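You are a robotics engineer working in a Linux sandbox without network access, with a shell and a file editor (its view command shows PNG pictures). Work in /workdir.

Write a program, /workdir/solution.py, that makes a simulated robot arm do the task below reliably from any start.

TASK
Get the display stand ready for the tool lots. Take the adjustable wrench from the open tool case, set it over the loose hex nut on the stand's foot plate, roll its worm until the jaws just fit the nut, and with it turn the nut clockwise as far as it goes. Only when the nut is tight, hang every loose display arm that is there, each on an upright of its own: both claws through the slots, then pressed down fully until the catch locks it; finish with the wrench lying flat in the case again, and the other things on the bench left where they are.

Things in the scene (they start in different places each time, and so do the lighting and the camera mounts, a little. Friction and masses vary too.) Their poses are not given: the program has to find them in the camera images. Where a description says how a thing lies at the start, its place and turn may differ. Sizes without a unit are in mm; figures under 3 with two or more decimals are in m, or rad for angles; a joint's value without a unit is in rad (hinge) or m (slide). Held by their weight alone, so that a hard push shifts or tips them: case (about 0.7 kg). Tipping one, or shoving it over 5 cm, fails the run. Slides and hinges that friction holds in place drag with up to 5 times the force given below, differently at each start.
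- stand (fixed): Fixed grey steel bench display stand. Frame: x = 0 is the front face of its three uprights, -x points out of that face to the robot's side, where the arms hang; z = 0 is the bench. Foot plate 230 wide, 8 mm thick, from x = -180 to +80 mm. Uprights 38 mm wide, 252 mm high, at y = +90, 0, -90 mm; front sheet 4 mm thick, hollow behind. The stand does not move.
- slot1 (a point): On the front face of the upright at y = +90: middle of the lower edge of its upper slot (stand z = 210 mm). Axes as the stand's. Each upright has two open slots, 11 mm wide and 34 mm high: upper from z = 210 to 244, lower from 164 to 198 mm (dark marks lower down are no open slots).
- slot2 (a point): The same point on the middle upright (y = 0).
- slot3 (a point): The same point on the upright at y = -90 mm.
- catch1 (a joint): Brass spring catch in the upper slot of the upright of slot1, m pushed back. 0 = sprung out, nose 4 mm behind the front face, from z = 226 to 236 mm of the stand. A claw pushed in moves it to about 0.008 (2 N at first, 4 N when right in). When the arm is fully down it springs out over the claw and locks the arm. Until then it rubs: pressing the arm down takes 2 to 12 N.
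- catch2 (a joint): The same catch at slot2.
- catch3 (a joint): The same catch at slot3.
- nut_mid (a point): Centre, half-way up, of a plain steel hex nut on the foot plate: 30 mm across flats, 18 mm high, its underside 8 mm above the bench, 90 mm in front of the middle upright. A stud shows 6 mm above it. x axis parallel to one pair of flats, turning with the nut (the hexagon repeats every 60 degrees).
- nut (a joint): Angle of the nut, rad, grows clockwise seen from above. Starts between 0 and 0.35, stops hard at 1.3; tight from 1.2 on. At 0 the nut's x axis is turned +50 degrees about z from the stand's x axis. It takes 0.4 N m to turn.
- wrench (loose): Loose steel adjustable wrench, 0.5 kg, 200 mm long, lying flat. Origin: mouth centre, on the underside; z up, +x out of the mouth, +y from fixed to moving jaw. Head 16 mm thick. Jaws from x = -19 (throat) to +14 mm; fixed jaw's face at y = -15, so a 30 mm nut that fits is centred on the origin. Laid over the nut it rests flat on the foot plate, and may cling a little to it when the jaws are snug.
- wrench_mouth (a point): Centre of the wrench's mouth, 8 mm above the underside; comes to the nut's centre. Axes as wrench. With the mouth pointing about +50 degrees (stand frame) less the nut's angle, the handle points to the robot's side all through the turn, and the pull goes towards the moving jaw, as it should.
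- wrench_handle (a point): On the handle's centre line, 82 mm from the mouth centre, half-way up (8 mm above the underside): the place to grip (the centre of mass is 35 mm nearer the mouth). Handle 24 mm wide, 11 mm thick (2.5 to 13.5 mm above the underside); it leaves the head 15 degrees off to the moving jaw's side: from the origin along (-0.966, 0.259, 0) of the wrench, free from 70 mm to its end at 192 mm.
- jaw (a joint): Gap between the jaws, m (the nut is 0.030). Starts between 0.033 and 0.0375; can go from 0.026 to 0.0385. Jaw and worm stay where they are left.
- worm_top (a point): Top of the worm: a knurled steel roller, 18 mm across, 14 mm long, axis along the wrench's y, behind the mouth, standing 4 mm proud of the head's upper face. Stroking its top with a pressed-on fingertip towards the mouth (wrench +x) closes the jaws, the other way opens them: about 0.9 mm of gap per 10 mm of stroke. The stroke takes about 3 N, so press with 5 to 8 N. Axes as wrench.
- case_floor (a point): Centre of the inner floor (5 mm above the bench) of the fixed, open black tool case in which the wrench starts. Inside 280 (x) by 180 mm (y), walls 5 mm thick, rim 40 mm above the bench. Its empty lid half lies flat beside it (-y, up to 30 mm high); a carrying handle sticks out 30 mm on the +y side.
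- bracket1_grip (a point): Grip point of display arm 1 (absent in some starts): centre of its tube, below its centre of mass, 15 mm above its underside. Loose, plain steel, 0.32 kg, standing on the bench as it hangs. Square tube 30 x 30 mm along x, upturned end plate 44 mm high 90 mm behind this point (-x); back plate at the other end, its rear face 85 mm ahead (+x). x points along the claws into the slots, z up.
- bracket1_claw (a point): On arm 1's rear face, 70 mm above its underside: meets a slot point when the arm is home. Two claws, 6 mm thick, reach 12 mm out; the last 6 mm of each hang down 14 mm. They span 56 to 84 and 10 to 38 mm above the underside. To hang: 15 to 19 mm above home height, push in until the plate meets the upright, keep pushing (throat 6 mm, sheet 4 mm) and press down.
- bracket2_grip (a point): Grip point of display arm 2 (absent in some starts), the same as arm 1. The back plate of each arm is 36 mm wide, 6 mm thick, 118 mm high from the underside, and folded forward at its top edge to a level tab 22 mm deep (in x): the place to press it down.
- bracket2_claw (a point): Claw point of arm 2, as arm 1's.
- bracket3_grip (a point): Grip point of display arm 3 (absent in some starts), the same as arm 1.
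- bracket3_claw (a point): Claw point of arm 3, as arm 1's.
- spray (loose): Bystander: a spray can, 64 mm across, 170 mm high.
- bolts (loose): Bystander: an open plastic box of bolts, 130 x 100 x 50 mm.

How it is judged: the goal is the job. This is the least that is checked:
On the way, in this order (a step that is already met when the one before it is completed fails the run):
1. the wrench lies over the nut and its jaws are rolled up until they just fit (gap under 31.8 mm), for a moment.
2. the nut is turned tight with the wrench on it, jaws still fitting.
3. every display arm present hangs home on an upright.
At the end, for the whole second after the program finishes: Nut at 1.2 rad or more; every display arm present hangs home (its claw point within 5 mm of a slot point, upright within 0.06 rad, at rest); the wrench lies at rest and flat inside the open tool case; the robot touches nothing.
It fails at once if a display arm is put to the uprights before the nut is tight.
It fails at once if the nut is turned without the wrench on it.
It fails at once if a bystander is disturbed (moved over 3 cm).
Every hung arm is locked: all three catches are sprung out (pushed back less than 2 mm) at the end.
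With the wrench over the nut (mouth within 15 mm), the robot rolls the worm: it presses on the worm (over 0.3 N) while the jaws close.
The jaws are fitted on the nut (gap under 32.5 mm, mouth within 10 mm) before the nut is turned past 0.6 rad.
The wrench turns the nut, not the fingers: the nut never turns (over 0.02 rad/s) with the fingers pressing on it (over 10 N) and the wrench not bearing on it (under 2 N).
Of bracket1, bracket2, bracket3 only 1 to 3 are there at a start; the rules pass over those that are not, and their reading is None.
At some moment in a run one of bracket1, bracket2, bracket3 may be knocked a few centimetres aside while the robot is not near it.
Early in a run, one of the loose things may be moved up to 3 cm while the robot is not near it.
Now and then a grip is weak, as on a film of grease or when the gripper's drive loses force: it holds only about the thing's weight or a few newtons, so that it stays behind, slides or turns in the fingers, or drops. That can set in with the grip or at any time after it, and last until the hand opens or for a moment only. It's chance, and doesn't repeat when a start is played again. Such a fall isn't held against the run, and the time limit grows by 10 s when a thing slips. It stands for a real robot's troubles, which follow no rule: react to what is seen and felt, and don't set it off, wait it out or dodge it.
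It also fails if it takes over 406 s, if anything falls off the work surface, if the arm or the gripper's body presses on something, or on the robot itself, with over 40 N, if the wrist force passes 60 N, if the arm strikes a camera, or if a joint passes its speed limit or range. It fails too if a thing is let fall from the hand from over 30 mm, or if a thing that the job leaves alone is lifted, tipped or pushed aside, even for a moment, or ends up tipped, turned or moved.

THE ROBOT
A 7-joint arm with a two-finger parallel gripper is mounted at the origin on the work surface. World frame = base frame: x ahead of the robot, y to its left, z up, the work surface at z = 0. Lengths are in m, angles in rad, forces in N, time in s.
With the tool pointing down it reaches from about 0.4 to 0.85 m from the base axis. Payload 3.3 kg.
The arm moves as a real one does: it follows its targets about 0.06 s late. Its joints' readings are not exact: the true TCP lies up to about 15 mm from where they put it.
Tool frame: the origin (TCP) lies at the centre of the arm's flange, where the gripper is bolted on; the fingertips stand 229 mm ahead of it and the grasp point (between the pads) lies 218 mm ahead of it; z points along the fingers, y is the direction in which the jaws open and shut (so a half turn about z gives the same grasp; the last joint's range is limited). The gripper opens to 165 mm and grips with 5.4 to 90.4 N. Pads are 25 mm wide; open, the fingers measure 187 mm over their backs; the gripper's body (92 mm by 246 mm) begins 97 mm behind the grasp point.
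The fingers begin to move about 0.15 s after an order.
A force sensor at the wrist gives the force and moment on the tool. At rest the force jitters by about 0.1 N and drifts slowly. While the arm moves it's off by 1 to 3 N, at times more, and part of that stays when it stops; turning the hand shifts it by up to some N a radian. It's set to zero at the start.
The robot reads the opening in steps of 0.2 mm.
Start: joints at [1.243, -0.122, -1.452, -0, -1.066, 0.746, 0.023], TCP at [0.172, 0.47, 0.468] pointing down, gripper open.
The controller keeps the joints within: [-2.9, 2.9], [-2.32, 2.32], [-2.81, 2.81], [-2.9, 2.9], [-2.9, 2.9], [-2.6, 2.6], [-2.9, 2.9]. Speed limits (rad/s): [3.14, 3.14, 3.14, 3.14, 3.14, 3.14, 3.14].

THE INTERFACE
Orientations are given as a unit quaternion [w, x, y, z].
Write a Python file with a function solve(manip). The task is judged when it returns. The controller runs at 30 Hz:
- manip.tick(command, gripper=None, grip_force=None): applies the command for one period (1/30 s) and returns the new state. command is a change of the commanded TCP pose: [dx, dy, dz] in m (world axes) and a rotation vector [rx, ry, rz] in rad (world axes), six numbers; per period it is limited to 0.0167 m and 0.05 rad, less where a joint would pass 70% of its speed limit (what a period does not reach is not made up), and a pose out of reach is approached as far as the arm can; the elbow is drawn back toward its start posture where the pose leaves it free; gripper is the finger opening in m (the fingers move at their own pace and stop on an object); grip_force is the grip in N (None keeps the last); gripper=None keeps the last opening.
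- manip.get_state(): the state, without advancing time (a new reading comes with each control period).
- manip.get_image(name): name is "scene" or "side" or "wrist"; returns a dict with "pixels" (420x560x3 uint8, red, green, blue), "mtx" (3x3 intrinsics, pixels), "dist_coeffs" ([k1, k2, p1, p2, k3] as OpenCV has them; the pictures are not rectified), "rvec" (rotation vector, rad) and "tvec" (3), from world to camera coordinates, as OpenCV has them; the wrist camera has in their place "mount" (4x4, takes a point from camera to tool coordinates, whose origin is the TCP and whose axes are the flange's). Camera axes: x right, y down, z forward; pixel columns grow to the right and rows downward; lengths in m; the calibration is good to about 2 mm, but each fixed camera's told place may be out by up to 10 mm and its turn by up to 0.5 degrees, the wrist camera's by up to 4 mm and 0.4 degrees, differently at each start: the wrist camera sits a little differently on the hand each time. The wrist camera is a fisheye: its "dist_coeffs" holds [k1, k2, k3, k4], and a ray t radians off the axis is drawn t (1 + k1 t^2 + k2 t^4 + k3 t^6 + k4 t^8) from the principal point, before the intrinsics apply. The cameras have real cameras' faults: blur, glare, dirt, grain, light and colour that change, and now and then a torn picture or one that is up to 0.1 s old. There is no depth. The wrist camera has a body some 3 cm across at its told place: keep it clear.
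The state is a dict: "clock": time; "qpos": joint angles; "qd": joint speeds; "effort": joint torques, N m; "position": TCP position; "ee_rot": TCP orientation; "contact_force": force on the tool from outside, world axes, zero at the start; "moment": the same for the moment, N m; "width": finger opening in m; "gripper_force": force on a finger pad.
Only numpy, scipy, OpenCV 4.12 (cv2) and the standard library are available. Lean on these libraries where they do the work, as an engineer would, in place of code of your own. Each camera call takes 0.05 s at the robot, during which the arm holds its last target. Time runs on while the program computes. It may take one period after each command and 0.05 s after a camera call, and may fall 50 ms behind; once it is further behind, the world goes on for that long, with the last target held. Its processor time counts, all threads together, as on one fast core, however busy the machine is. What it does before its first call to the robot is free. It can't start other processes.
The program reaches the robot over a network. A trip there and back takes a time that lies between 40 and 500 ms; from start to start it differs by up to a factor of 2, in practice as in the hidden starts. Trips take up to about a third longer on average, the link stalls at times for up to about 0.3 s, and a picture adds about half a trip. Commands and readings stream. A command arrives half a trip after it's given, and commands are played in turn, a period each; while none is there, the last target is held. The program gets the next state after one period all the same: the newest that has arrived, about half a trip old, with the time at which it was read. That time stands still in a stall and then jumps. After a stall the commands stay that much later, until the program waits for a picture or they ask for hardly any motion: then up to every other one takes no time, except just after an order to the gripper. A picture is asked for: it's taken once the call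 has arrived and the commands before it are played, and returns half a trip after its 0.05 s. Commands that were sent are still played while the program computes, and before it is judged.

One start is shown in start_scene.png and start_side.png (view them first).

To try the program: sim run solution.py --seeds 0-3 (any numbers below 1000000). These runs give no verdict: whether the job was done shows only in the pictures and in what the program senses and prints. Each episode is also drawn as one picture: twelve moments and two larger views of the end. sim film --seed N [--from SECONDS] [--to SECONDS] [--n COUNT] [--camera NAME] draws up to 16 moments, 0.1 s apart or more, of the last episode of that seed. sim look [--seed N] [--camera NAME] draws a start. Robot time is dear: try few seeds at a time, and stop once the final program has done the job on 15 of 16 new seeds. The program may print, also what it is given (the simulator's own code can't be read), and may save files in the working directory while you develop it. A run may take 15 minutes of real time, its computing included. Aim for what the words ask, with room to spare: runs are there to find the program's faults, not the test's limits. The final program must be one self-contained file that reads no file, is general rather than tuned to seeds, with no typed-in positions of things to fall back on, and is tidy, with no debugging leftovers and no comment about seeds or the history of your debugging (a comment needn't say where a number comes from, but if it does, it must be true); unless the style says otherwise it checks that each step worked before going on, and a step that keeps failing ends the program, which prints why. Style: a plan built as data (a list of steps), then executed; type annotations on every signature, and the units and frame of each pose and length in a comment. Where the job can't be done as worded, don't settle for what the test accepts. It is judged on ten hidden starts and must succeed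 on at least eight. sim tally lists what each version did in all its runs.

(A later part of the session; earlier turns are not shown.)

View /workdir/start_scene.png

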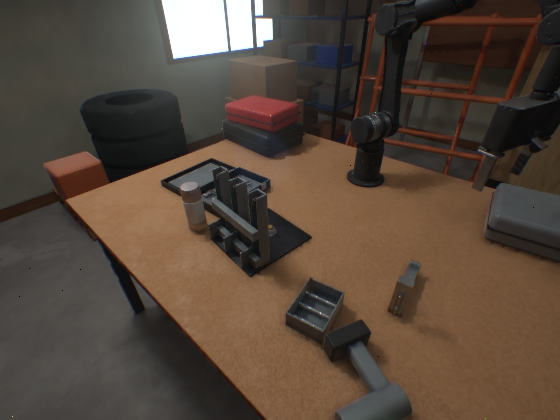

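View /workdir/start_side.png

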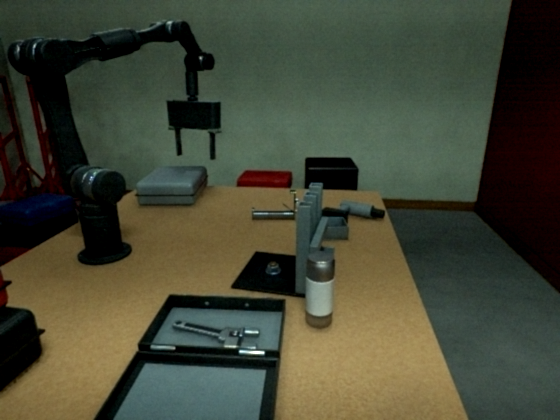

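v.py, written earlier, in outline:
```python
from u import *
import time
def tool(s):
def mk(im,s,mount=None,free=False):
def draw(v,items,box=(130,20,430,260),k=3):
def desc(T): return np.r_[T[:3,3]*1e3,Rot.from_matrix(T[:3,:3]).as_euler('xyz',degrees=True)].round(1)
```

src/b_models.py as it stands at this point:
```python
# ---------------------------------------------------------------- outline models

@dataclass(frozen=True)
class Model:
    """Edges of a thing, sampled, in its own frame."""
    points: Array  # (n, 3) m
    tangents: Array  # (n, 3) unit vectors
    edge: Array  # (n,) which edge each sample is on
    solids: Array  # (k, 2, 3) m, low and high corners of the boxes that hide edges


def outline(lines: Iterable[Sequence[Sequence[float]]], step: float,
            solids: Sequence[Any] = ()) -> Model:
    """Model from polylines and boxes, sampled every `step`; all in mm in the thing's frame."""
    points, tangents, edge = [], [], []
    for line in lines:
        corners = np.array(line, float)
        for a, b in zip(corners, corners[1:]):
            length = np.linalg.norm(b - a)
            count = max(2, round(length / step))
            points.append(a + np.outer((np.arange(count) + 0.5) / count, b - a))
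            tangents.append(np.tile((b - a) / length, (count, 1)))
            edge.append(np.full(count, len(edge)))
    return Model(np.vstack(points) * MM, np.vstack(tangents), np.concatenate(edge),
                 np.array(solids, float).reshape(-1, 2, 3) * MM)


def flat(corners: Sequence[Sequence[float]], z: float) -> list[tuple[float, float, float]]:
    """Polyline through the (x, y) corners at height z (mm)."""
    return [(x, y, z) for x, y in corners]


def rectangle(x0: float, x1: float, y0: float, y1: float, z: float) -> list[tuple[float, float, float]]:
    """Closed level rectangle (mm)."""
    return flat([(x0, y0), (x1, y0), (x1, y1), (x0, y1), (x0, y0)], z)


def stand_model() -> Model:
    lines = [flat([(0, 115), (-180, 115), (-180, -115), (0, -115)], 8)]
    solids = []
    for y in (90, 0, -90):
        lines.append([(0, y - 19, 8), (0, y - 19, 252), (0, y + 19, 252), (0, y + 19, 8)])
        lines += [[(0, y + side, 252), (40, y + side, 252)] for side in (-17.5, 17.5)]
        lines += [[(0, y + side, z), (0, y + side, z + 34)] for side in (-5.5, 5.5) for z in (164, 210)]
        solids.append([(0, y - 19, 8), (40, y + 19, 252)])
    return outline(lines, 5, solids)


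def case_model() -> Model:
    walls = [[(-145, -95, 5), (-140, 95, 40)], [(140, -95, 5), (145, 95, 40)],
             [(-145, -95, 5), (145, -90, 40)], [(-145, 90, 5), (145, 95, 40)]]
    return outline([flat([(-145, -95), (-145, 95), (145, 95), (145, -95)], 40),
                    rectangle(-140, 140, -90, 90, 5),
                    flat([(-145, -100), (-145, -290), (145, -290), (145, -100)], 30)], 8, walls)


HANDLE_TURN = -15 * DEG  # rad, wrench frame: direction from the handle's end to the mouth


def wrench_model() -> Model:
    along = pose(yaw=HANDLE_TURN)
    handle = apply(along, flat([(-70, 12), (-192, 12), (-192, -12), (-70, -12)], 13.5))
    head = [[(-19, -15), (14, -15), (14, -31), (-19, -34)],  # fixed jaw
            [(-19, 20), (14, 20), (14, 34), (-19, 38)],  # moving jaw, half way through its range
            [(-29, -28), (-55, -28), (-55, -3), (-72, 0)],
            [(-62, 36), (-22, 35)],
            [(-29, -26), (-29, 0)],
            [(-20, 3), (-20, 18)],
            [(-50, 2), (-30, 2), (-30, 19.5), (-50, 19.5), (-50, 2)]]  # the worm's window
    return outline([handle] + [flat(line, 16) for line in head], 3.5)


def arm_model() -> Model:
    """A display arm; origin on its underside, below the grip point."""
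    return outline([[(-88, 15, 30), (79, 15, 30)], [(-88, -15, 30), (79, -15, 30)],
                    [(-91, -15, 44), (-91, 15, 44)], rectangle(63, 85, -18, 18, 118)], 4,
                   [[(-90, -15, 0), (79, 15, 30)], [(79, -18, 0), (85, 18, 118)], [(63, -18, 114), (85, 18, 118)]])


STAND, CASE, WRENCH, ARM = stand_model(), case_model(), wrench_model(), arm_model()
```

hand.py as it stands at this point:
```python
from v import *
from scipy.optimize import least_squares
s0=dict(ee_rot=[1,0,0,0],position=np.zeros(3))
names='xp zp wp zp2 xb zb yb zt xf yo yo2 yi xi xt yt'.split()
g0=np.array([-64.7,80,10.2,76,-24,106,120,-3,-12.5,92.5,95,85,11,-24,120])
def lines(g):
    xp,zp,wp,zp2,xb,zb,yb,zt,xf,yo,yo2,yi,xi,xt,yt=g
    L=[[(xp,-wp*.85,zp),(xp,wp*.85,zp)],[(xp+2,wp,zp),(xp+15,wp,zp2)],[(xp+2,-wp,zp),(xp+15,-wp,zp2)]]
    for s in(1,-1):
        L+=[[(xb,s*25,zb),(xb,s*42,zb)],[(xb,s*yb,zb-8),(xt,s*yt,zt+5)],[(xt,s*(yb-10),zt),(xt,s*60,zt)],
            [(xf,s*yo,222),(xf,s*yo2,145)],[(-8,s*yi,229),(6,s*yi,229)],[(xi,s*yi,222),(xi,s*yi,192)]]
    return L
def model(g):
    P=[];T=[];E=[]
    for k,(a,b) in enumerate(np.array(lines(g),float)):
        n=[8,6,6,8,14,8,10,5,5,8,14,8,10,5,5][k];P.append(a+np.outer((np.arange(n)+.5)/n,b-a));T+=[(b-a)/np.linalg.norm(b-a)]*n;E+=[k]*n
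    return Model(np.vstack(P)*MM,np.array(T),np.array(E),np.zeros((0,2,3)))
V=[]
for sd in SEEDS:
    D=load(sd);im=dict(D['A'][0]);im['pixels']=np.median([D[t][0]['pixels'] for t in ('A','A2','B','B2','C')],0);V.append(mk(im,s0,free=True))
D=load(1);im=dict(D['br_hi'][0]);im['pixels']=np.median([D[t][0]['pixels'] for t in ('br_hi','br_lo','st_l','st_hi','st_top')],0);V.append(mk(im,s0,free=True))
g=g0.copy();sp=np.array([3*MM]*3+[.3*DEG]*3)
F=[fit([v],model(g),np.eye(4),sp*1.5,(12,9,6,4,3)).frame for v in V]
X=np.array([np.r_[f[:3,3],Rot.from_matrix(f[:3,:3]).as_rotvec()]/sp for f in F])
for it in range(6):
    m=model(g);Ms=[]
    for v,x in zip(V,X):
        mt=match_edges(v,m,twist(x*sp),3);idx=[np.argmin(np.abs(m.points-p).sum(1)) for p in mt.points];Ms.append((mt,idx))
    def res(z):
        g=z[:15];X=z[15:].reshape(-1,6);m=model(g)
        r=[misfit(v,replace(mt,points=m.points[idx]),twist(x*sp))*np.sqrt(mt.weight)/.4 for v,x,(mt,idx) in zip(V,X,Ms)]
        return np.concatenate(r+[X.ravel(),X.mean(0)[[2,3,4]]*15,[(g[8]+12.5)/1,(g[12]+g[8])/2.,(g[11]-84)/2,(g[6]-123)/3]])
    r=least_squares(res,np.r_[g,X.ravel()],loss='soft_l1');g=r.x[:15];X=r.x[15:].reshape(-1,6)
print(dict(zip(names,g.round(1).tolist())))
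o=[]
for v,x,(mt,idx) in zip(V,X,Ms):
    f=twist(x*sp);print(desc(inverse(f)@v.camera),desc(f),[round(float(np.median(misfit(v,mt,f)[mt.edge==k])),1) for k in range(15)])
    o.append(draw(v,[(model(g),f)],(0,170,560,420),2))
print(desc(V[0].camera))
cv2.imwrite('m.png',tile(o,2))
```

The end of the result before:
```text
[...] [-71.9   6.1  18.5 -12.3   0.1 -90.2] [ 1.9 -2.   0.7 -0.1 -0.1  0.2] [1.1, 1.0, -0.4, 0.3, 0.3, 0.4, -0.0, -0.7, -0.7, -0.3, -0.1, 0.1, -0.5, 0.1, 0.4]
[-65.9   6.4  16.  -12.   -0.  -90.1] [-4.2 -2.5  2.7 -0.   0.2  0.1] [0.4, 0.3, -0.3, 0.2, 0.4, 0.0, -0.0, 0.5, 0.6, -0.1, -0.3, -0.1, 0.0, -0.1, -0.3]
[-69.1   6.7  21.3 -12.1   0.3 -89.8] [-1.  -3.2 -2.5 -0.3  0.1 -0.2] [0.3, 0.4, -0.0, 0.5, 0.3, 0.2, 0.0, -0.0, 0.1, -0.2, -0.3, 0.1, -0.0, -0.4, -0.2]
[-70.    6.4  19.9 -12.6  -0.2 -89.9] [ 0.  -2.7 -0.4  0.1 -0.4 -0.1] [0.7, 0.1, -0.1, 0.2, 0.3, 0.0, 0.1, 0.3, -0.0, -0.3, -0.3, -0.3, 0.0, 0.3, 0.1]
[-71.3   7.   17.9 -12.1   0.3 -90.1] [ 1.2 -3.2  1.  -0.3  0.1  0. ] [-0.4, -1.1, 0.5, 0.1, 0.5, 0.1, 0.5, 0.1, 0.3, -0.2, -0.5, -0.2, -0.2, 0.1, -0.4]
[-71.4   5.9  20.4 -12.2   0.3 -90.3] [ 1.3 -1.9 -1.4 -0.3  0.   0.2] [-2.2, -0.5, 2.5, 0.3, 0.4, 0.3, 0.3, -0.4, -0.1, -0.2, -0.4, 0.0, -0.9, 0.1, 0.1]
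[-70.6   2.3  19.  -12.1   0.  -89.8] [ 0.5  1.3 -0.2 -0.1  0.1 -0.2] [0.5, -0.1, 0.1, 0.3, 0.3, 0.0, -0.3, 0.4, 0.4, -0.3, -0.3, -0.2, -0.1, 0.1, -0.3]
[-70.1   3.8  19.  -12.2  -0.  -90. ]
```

```bash
cd /workdir; python3 - <<'E'
s=open('src/b_models.py').read()
s=s.replace('''STAND, CASE, WRENCH, ARM = stand_model(), case_model(), wrench_model(), arm_model()
''','''def hand_model() -> Model:
    """The open gripper as the wrist camera sees it, in the tool frame."""
    lines = [[(-63.1, -11, 99.6), (-63.1, 11, 99.6)]]
    for s in (1, -1):
        lines += [[(-22.5, s * 25, 109.2), (-22.5, s * 42, 109.2)],  # body
                  [(-22.5, s * 120.3, 101.2), (-21.9, s * 130.4, 0.4)],
                  [(-21.9, s * 110.3, -4.6), (-21.9, s * 60, -4.6)],
                  [(-12.1, s * 90.2, 222), (-12.1, s * 96, 145)],  # finger
                  [(-8, s * 85.4, 229), (6, s * 85.4, 229)],
                  [(11.6, s * 85.4, 222), (11.6, s * 85.4, 192)]]
    return outline(lines, 4)


STAND, CASE, WRENCH, ARM, HAND = stand_model(), case_model(), wrench_model(), arm_model(), hand_model()
''').replace("(-145, -290), (145, -290)","(-145, -294), (145, -294)")
open('src/b_models.py','w').write(s)
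s=open('src/c_vision.py').read()
s+='''def hand_mask(view: View, opening: float) -> Array:
    """1 where the gripper leaves the picture clear; `view.camera` in the tool frame, `opening` in m."""
    half = opening / MM / 2
    faces = [[(-24, -122, 113), (-24, 122, 113), (-24, 133, -6), (-24, -133, -6)],
             [(-65, -15, 100), (-65, 15, 100), (-22, 17, 92), (-22, -17, 92)]]
    for s in (1, -1):
        faces += [[(-14, s * (half + 13), 231), (-14, s * half, 231), (14, s * half, 231),
                   (14, s * half, 120), (-14, s * (half + 16), 110)],
                  [(-24, s * (half - 20), 119), (-24, s * (half + 45), 119),
                   (-24, s * (half + 45), 100), (-24, s * (half - 20), 100)]]
    clear = np.ones(view.pixels.shape[:2], np.float32)
    for face in faces:
        cv2.fillPoly(clear, [view.project(outline([face + face[:1]], 3).points).round().astype(np.int32)], 0)
    return cv2.erode(clear, np.ones((3, 3)))


def calibrate_mount(views: Sequence[View]) -> Array:
    """The wrist camera's true pose (m, tool frame), from pictures of the open gripper.

    Each view's `camera` is the told mount.
    """
    still = replace(views[0], pixels=np.median([v.pixels for v in views], axis=0),
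                    clear=np.ones_like(views[0].clear))
    spread = (3 * MM,) * 3 + (0.25 * DEG,) * 3
    fits = [fit([still], HAND, pose((dx, 0, 0)), spread, (10, 8, 6, 4, 3, 2.5)) for dx in (-3 * MM, 0, 3 * MM)]
    return inverse(max(fits, key=lambda f: f.support).frame) @ still.camera


'''
open('src/c_vision.py','w').write(s)
s=open('v.py').read()
s+='''
s0=dict(ee_rot=[1,0,0,0],position=np.zeros(3))
def views(sd):
    D=load(sd);ks=('A','B','C') if sd!=1 else ('br_hi','st_hi','case_hi')
    M=calibrate_mount([mk(D[k][0],s0,free=True) for k in ks]);V={}
    for k,(im,s) in D.items():
        V[k]=mk(im,s,M)
        if 'mount' in im: V[k]=replace(V[k],clear=hand_mask(mk(im,s0,M),s['width']))
    return V,M
'''
open('v.py','w').write(s)
E
cat > t.py <<'E'
from v import *
o=[];o2=[];o3=[]
def best(vs,model,c,sp,re=(5,4,3,2.5,2.5)): return sorted([fit(vs,model,x.frame,sp,re) for x in c],key=lambda f:-f.support)
for sd in SEEDS:
    V,M=views(sd);print(sd,desc(M))
    vs=[V[k] for k in 'ABC']
    S=best(vs,STAND,search(vs,STAND,np.array([.65,0,0]),(.2,.4),np.arange(-45,46,3)*DEG,.005,3),[.01]*3+[.005,.005,.05])[0]
    print('  stand',desc(S.frame),round(S.support,2));z=S.frame[2,3]
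    for k in('B','B2','B3'):
        g=fit([V[k]],STAND,S.frame,[.005]*3+[.005,.005,.02]);print('     ',k,desc(g.frame),(apply(g.frame,[0,0,.21])*1e3).round(1),(apply(g.frame,[-.09,0,.03])*1e3).round(1))
    C=best([V['C']],CASE,search([V['C']],CASE,np.array([.6,-.2,z]),(.3,.4),np.arange(-60,61,3)*DEG,.005,3),[.01,.01,.003,.003,.003,.05])
    print('  case',desc(C[0].frame),[round(c.support,2) for c in C]);C=C[0].frame
    for ks in (['C'],['C2'],['C3'],['C','C2','C3']):
        vs=[V[k] for k in ks];t=time.time()
        c=search(vs,WRENCH,C[:3,3]+[0,0,.005],(.13,.09),np.arange(-180,180,4)*DEG,.0025,4)
        f=[fit(vs,WRENCH,x.frame,[.004,.004,.002,.002,.002,.05],(3,2.5,2,2)) for x in c]
        print('  wrench',ks,[(round(a.support,2),round(b.support,2)) for a,b in zip(c,f)],desc(inverse(C)@c[0].frame),desc(inverse(C)@f[0].frame),round(time.time()-t,2))
    for k in('C2','C3'):o.append(draw(V[k],[(WRENCH,f[0].frame)],(235,80,345,210),4))
    vs=[V[k] for k in('A','A2','B')];t=time.time()
    c=search(vs,ARM,np.array([.55,.25,z]),(.25,.35),np.arange(-180,180,5)*DEG,.004,12)
    f=[fit(vs,ARM,x.frame,[.005,.005,.002,.002,.002,.05],(3,2.5,2)) for x in c]
    print('  arms',round(time.time()-t,2))
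    for a,b in list(zip(c,f))[:7]: print('      ',round(a.support,2),round(b.support,2),desc(b.frame))
    o2.append(draw(V['A2'],[(ARM,b.frame) for b in f[:4]],(200,50,400,230),3))
    v=V['A2'];o3.append((v.pixels*(.5+.5*v.clear[...,None])*255).astype('u1')[...,::-1])
cv2.imwrite('m.png',tile(o,4));cv2.imwrite('m2.png',np.vstack([tile(o2,3)[:,:1680],tile(o3[:3],3)]))
E
python3 t.py
```

View /workdir/m.png

View /workdir/m2.png

```text
2 [-71.9   6.3  18.4 -12.2   0.1 -90.3]
  stand [665.6 -16.4  -0.6  -0.    0.1  -5.8] 0.42
      B [664.  -17.3   7.   -0.2   0.   -5. ] [664.2 -16.6 217. ] [574.4  -9.3  37. ]
      B2 [662.9 -18.1   7.4  -0.5  -0.3  -5.1] [661.9 -16.2 217.4] [573.1  -9.8  36.9]
      B3 [662.8 -17.5   5.6  -0.3  -0.1  -4.3] [662.7 -16.4 215.6] [573.1 -10.6  35.5]
  case [ 452.7 -366.1    5.3   -0.1   -0.     6.4] [0.6, 0.48, 0.36]
  wrench ['C'] [(0.49, 0.64), (0.4, 0.48), (0.4, 0.46), (0.4, 0.55)] [ 95.5 -23.3   5.    0.1   0.    1.6] [ 92.9 -22.2   5.    0.1  -0.    1.4] 0.12
  wrench ['C2'] [(0.47, 0.57), (0.37, 0.4), (0.35, 0.44), (0.35, 0.4)] [ 93.3 -20.5   5.    0.1   0.    1.6] [ 91.6 -19.1   5.3   0.1   0.    2.1] 0.12
  wrench ['C3'] [(0.34, 0.34), (0.33, 0.41), (0.3, 0.27), (0.29, 0.65)] [139.2  75.    5.1  -0.   -0.1 105.6] [140.   73.6   5.   -0.   -0.1 105.6] 0.12
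  wrench ['C', 'C2', 'C3'] [(0.41, 0.58), (0.33, 0.35), (0.31, 0.37), (0.3, 0.38)] [ 93.3 -20.5   5.    0.1   0.    1.6] [ 92.  -20.4   5.4   0.1   0.    2.1] 0.17
  arms 0.18
       0.63 0.56 [479.7 284.    0.5   0.   -0.  -14. ]
       0.49 0.51 [450.2 291.3  -0.3   0.   -0.  -13.7]
       0.47 0.31 [476.7 265.    0.4   0.   -0.   -7.2]
       0.45 0.44 [503.  278.7  -0.3  -0.   -0.  -13.7]
       0.44 0.44 [459.2 241.    3.2  -0.   -0.  166.7]
       0.44 0.44 [744.1   8.1  -0.3   0.    0.  -44.5]
       0.43 0.4 [760.3  -7.7  -0.3   0.    0.  -44.9]
5 [-66.    5.5  15.9 -12.1  -0.  -90. ]
  stand [686.8   4.1  -2.9  -0.1  -0.6  -3.5] 0.51
      B [687.4   3.3   5.2  -0.2  -0.5  -3.1] [685.5   4.2 215.2] [597.2   8.4  34.4]
      B2 [684.9   4.4   8.2  -0.4  -1.   -2.6] [681.4   5.8 218.2] [594.5   8.7  36.7]
      B3 [688.3   3.8   0.9  -0.4  -0.4  -2.8] [686.8   5.2 210.9] [598.2   8.4  30.2]
  case [ 451.9 -318.9    1.3   -0.1    0.   -12.9] [0.64, 0.36, 0.32]
  wrench ['C'] [(0.42, 0.53), (0.42, 0.49), (0.42, 0.34), (0.39, 0.48)] [ -65.6  -94.5    4.9   -0.1    0.  -171.1] [ -67.3  -94.2    4.9   -0.1    0.  -172.2] 0.12
  wrench ['C2'] [(0.4, 0.47), (0.4, 0.4), (0.4, 0.43), (0.39, 0.35)] [75.1 -3.4  5.   0.1  0.  -3.1] [76.  -3.8  5.4  0.1  0.  -3.8] 0.13
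  wrench ['C3'] [(0.41, 0.4), (0.39, 0.35), (0.35, 0.36), (0.35, 0.4)] [ -43.8   79.7    5.1   -0.1    0.  -159.1] [ -41.6   82.3    5.    -0.1    0.  -160.1] 0.13
  wrench ['C', 'C2', 'C3'] [(0.38, 0.33), (0.36, 0.39), (0.35, 0.41), (0.34, 0.42)] [ -44.4   82.2    5.1   -0.1    0.  -163.1] [ -43.8   84.     6.5   -0.1    0.  -161.3] 0.18
  arms 0.18
       0.6 0.56 [552.  304.7  -3.4   0.    0.   -4.3]
       0.6 0.53 [540.2 411.1  -2.    0.    0.    4.9]
       0.58 0.41 [547.4 260.7  -0.5  -0.    0.   -3.2]
       0.57 0.45 [569.  216.   -2.1   0.    0.   -5.2]
       0.51 0.41 [ 530.9  378.9   -6.     0.     0.  -173.4]
       0.49 0.35 [547.1 218.3  -3.4  -0.   -0.    0.6]
       0.47 0.41 [ 499.9  406.7   -3.    -0.    -0.  -173.9]
6 [-69.2   6.9  21.3 -12.1   0.2 -89.9]
  stand [703.5 -36.8   0.5  -0.1   0.   -1.5] 0.43
      B [701.7 -36.8   5.2  -0.1  -0.   -1.5] [701.6 -36.3 215.2] [611.7 -34.4  35.2]
      B2 [700.2 -39.1   6.9  -0.4  -0.3  -1.5] [699.1 -37.5 216.9] [610.1 -36.5  36.4]
      B3 [702.3 -38.8   2.9  -0.3   0.   -1.6] [702.3 -37.7 212.9] [612.4 -36.1  32.9]
  case [ 523.8 -322.4    5.2   -0.1   -0.    -5.8] [0.63, 0.41, 0.37]
  wrench ['C'] [(0.4, 0.37), (0.39, 0.42), (0.38, 0.32), (0.37, 0.35)] [ -90.4  -99.7    4.9   -0.1    0.  -170.2] [ -92.2  -96.9    4.6   -0.1    0.  -170.8] 0.12
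  wrench ['C2'] [(0.36, 0.59), (0.35, 0.43), (0.34, 0.49), (0.31, 0.36)] [-123.5  -70.4    4.9    0.    -0.1   97.8] [-128.   -70.8    5.    -0.    -0.1  100.9] 0.12
  wrench ['C3'] [(0.36, 0.45), (0.36, 0.4), (0.34, 0.31), (0.34, 0.36)] [ -65.5  -97.1    4.9   -0.1    0.  -170.2] [ -67.   -98.5    4.9   -0.1    0.  -170.4] 0.12
  wrench ['C', 'C2', 'C3'] [(0.33, 0.42), (0.33, 0.37), (0.32, 0.35), (0.31, 0.35)] [138.5 -76.4   4.8  -0.   -0.1 105.8] [139.1 -75.6   6.   -0.   -0.1 104.6] 0.17
  arms 0.18
       0.52 0.54 [454.3 375.1  -0.6  -0.   -0.    9.2]
       0.42 0.47 [480.9 379.2  -0.5   0.   -0.    9.1]
       0.42 0.46 [533.2 -19.6  -0.2  -0.   -0.   91.4]
       0.39 0.24 [507.8 -17.6   0.5   0.   -0.   84.6]
       0.39 0.26 [608.8  95.2   1.1  -0.    0.    5. ]
       0.38 0.39 [685.5  87.4   2.5  -0.   -0.  177.5]
       0.38 0.46 [749.8 -97.2   0.9  -0.   -0.  -55.7]
9 [-69.9   6.   19.5 -12.5  -0.2 -89.9]
  stand [680.8 -38.7  -2.4  -0.2  -0.4   4.5] 0.51
      B [680.2 -39.3   6.7  -0.2  -0.3   4.8] [678.9 -38.7 216.7] [590.3 -46.8  36.2]
      B2 [679.5 -38.    7.4  -0.4  -0.4   4.9] [677.9 -36.7 217.4] [589.6 -45.5  36.7]
      B3 [679.2 -39.8   7.8  -0.4  -0.5   5.3] [677.1 -38.5 217.8] [589.3 -47.9  36.9]
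  case [ 487.8 -397.4    4.2   -0.1   -0.     5.1] [0.76, 0.61, 0.57]
  wrench ['C'] [(0.49, 0.57), (0.46, 0.53), (0.44, 0.45), (0.44, 0.63)] [-130.1  -51.2    4.9   -0.    -0.1  102.9] [-132.5  -51.2    5.    -0.    -0.1  103.6] 0.12
  wrench ['C2'] [(0.45, 0.39), (0.43, 0.42), (0.41, 0.38), (0.4, 0.42)] [-132.5  -78.6    4.9   -0.    -0.1  102.9] [-132.5  -79.8    5.6   -0.    -0.1  102.8] 0.12
  wrench ['C3'] [(0.4, 0.51), (0.38, 0.4), (0.35, 0.26), (0.33, 0.48)] [ 82.9 -27.5   4.9   0.1   0.    2.9] [ 81.2 -26.5   5.1   0.1   0.    4.3] 0.12
  wrench ['C', 'C2', 'C3'] [(0.38, 0.52), (0.36, 0.47), (0.36, 0.37), (0.35, 0.51)] [ 83.1 -25.    4.9   0.1   0.    6.9] [ 81.2 -26.3   5.2   0.1   0.    4.8] 0.17
  arms 0.18
       0.72 0.63 [539.6 334.   -1.1   0.    0.  -11.4]
       0.68 0.49 [492.1 454.4  -2.1  -0.   -0.    3.6]
       0.67 0.59 [531.1 198.9  -1.2   0.   -0.   -4.5]
       0.6 0.49 [494.2 424.2  -5.9   0.    0.    3.2]
       0.52 0.51 [536.3 303.6  -5.6   0.   -0.  -10.4]
       0.48 0.31 [479.4 439.4  -3.1  -0.   -0.  -12.4]
       0.44 0.47 [514.9 307.8  -5.3  -0.    0.  -10.2]
14 [-71.3   6.3  17.9 -12.2   0.2 -90. ]
  stand [668.3  26.2  -1.2   0.   -0.2   6.1] 0.5
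      B [667.9  26.7   8.2   0.1   0.    5.6] [668.   26.5 218.2] [578.4  17.9  38.2]
      B2 [668.3  26.3   7.4  -0.1  -0.2   5.3] [667.4  26.8 217.4] [578.6  18.   37. ]
      B3 [666.5  24.5   6.9  -0.2  -0.1   6. ] [666.1  25.4 216.9] [576.9  15.3  36.8]
  case [ 486.6 -400.2   -0.3   -0.    -0.     2.8] [0.56, 0.4, 0.39]
  wrench ['C'] [(0.45, 0.52), (0.43, 0.39), (0.41, 0.35), (0.41, 0.4)] [ 86.9 -14.2   5.    0.    0.   -2.8] [ 88.2 -14.1   5.3   0.    0.   -2.1] 0.12
  wrench ['C2'] [(0.56, 0.43), (0.49, 0.47), (0.49, 0.49), (0.48, 0.46)] [ 86.8 -16.7   5.    0.    0.   -6.8] [ 88.8 -16.1   5.6   0.    0.   -6.1] 0.12
  wrench ['C3'] [(0.47, 0.68), (0.45, 0.46), (0.43, 0.46), (0.42, 0.33)] [ 84.5 -11.6   5.    0.    0.   -2.8] [ 85.1 -12.    5.9   0.    0.   -3.5] 0.12
  wrench ['C', 'C2', 'C3'] [(0.46, 0.47), (0.41, 0.41), (0.41, 0.42), (0.39, 0.43)] [ 86.9 -14.2   5.    0.    0.   -2.8] [ 87.5 -11.8   6.8   0.    0.   -2.3] 0.17
  arms 0.18
       0.69 0.67 [483.9 404.2  -1.8  -0.   -0.   -7.1]
       0.58 0.57 [461.6 407.6  -3.   -0.    0.   -8.5]
       0.49 0.48 [479.8 374.5  -2.8   0.   -0.   -8.9]
       0.48 0.49 [457.9 378.1  -2.9   0.    0.   -8.8]
       0.48 0.38 [694.4 371.9   0.2  -0.   -0.   16.1]
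       0.47 0.23 [790.2 450.8  -2.3   0.   -0.  124.5]
       0.45 0.28 [768.7 483.3  -2.6  -0.   -0.  -57.4]
16 [-71.4   5.3  20.3 -12.2   0.2 -90.2]
  stand [680.6   8.9   4.7  -0.    0.2  -4.9] 0.46
      B [680.3   6.7   7.1  -0.1   0.1  -5.3] [680.7   7.2 217.1] [590.7  15.1  37.2]
      B2 [679.    7.3   6.5  -0.2   0.1  -5. ] [679.4   8.2 216.4] [589.4  15.3  36.6]
      B3 [676.    6.6   8.6  -0.2   0.1  -4.8] [676.6   7.4 218.6] [586.4  14.3  38.8]
  case [ 531.7 -375.     5.2    0.    -0.     3.7] [0.59, 0.58, 0.44]
  wrench ['C'] [(0.5, 0.56), (0.49, 0.46), (0.48, 0.49), (0.47, 0.51)] [ 94.3 -13.6   5.   -0.    0.    0.3] [ 92.9 -12.2   5.1  -0.    0.    0.4] 0.12
  wrench ['C2'] [(0.54, 0.51), (0.51, 0.47), (0.51, 0.35), (0.5, 0.28)] [92.3 -6.   5.  -0.   0.   0.3] [92.6 -7.7  6.1 -0.   0.  -0.2] 0.12
  wrench ['C3'] [(0.52, 0.43), (0.5, 0.41), (0.49, 0.58), (0.46, 0.46)] [ 97.1 -86.5   5.    0.    0.   12.3] [ 97.5 -84.7   4.9   0.    0.   12.9] 0.12
  wrench ['C', 'C2', 'C3'] [(0.45, 0.33), (0.45, 0.34), (0.44, 0.47), (0.44, 0.33)] [ 51.9 -88.5   5.    0.    0.   12.3] [ 51.1 -85.4   5.2   0.    0.   14.6] 0.17
  arms 0.18
       0.62 0.54 [456.2 193.3   2.4   0.    0.    6.8]
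       0.55 0.51 [485.2 383.1   5.6  -0.    0.    0. ]
       0.5 0.49 [482.5 353.4   6.2   0.    0.   -1.2]
       0.44 0.31 [515.1  33.6   5.6  -0.   -0.  -95.2]
       0.43 0.44 [ 455.2  226.4    3.2   -0.     0.  -174.5]
       0.42 0.31 [517.8  72.1   4.4  -0.   -0.  -94.2]
       0.42 0.46 [756.3 574.4   5.3  -0.   -0.   64.7]
```

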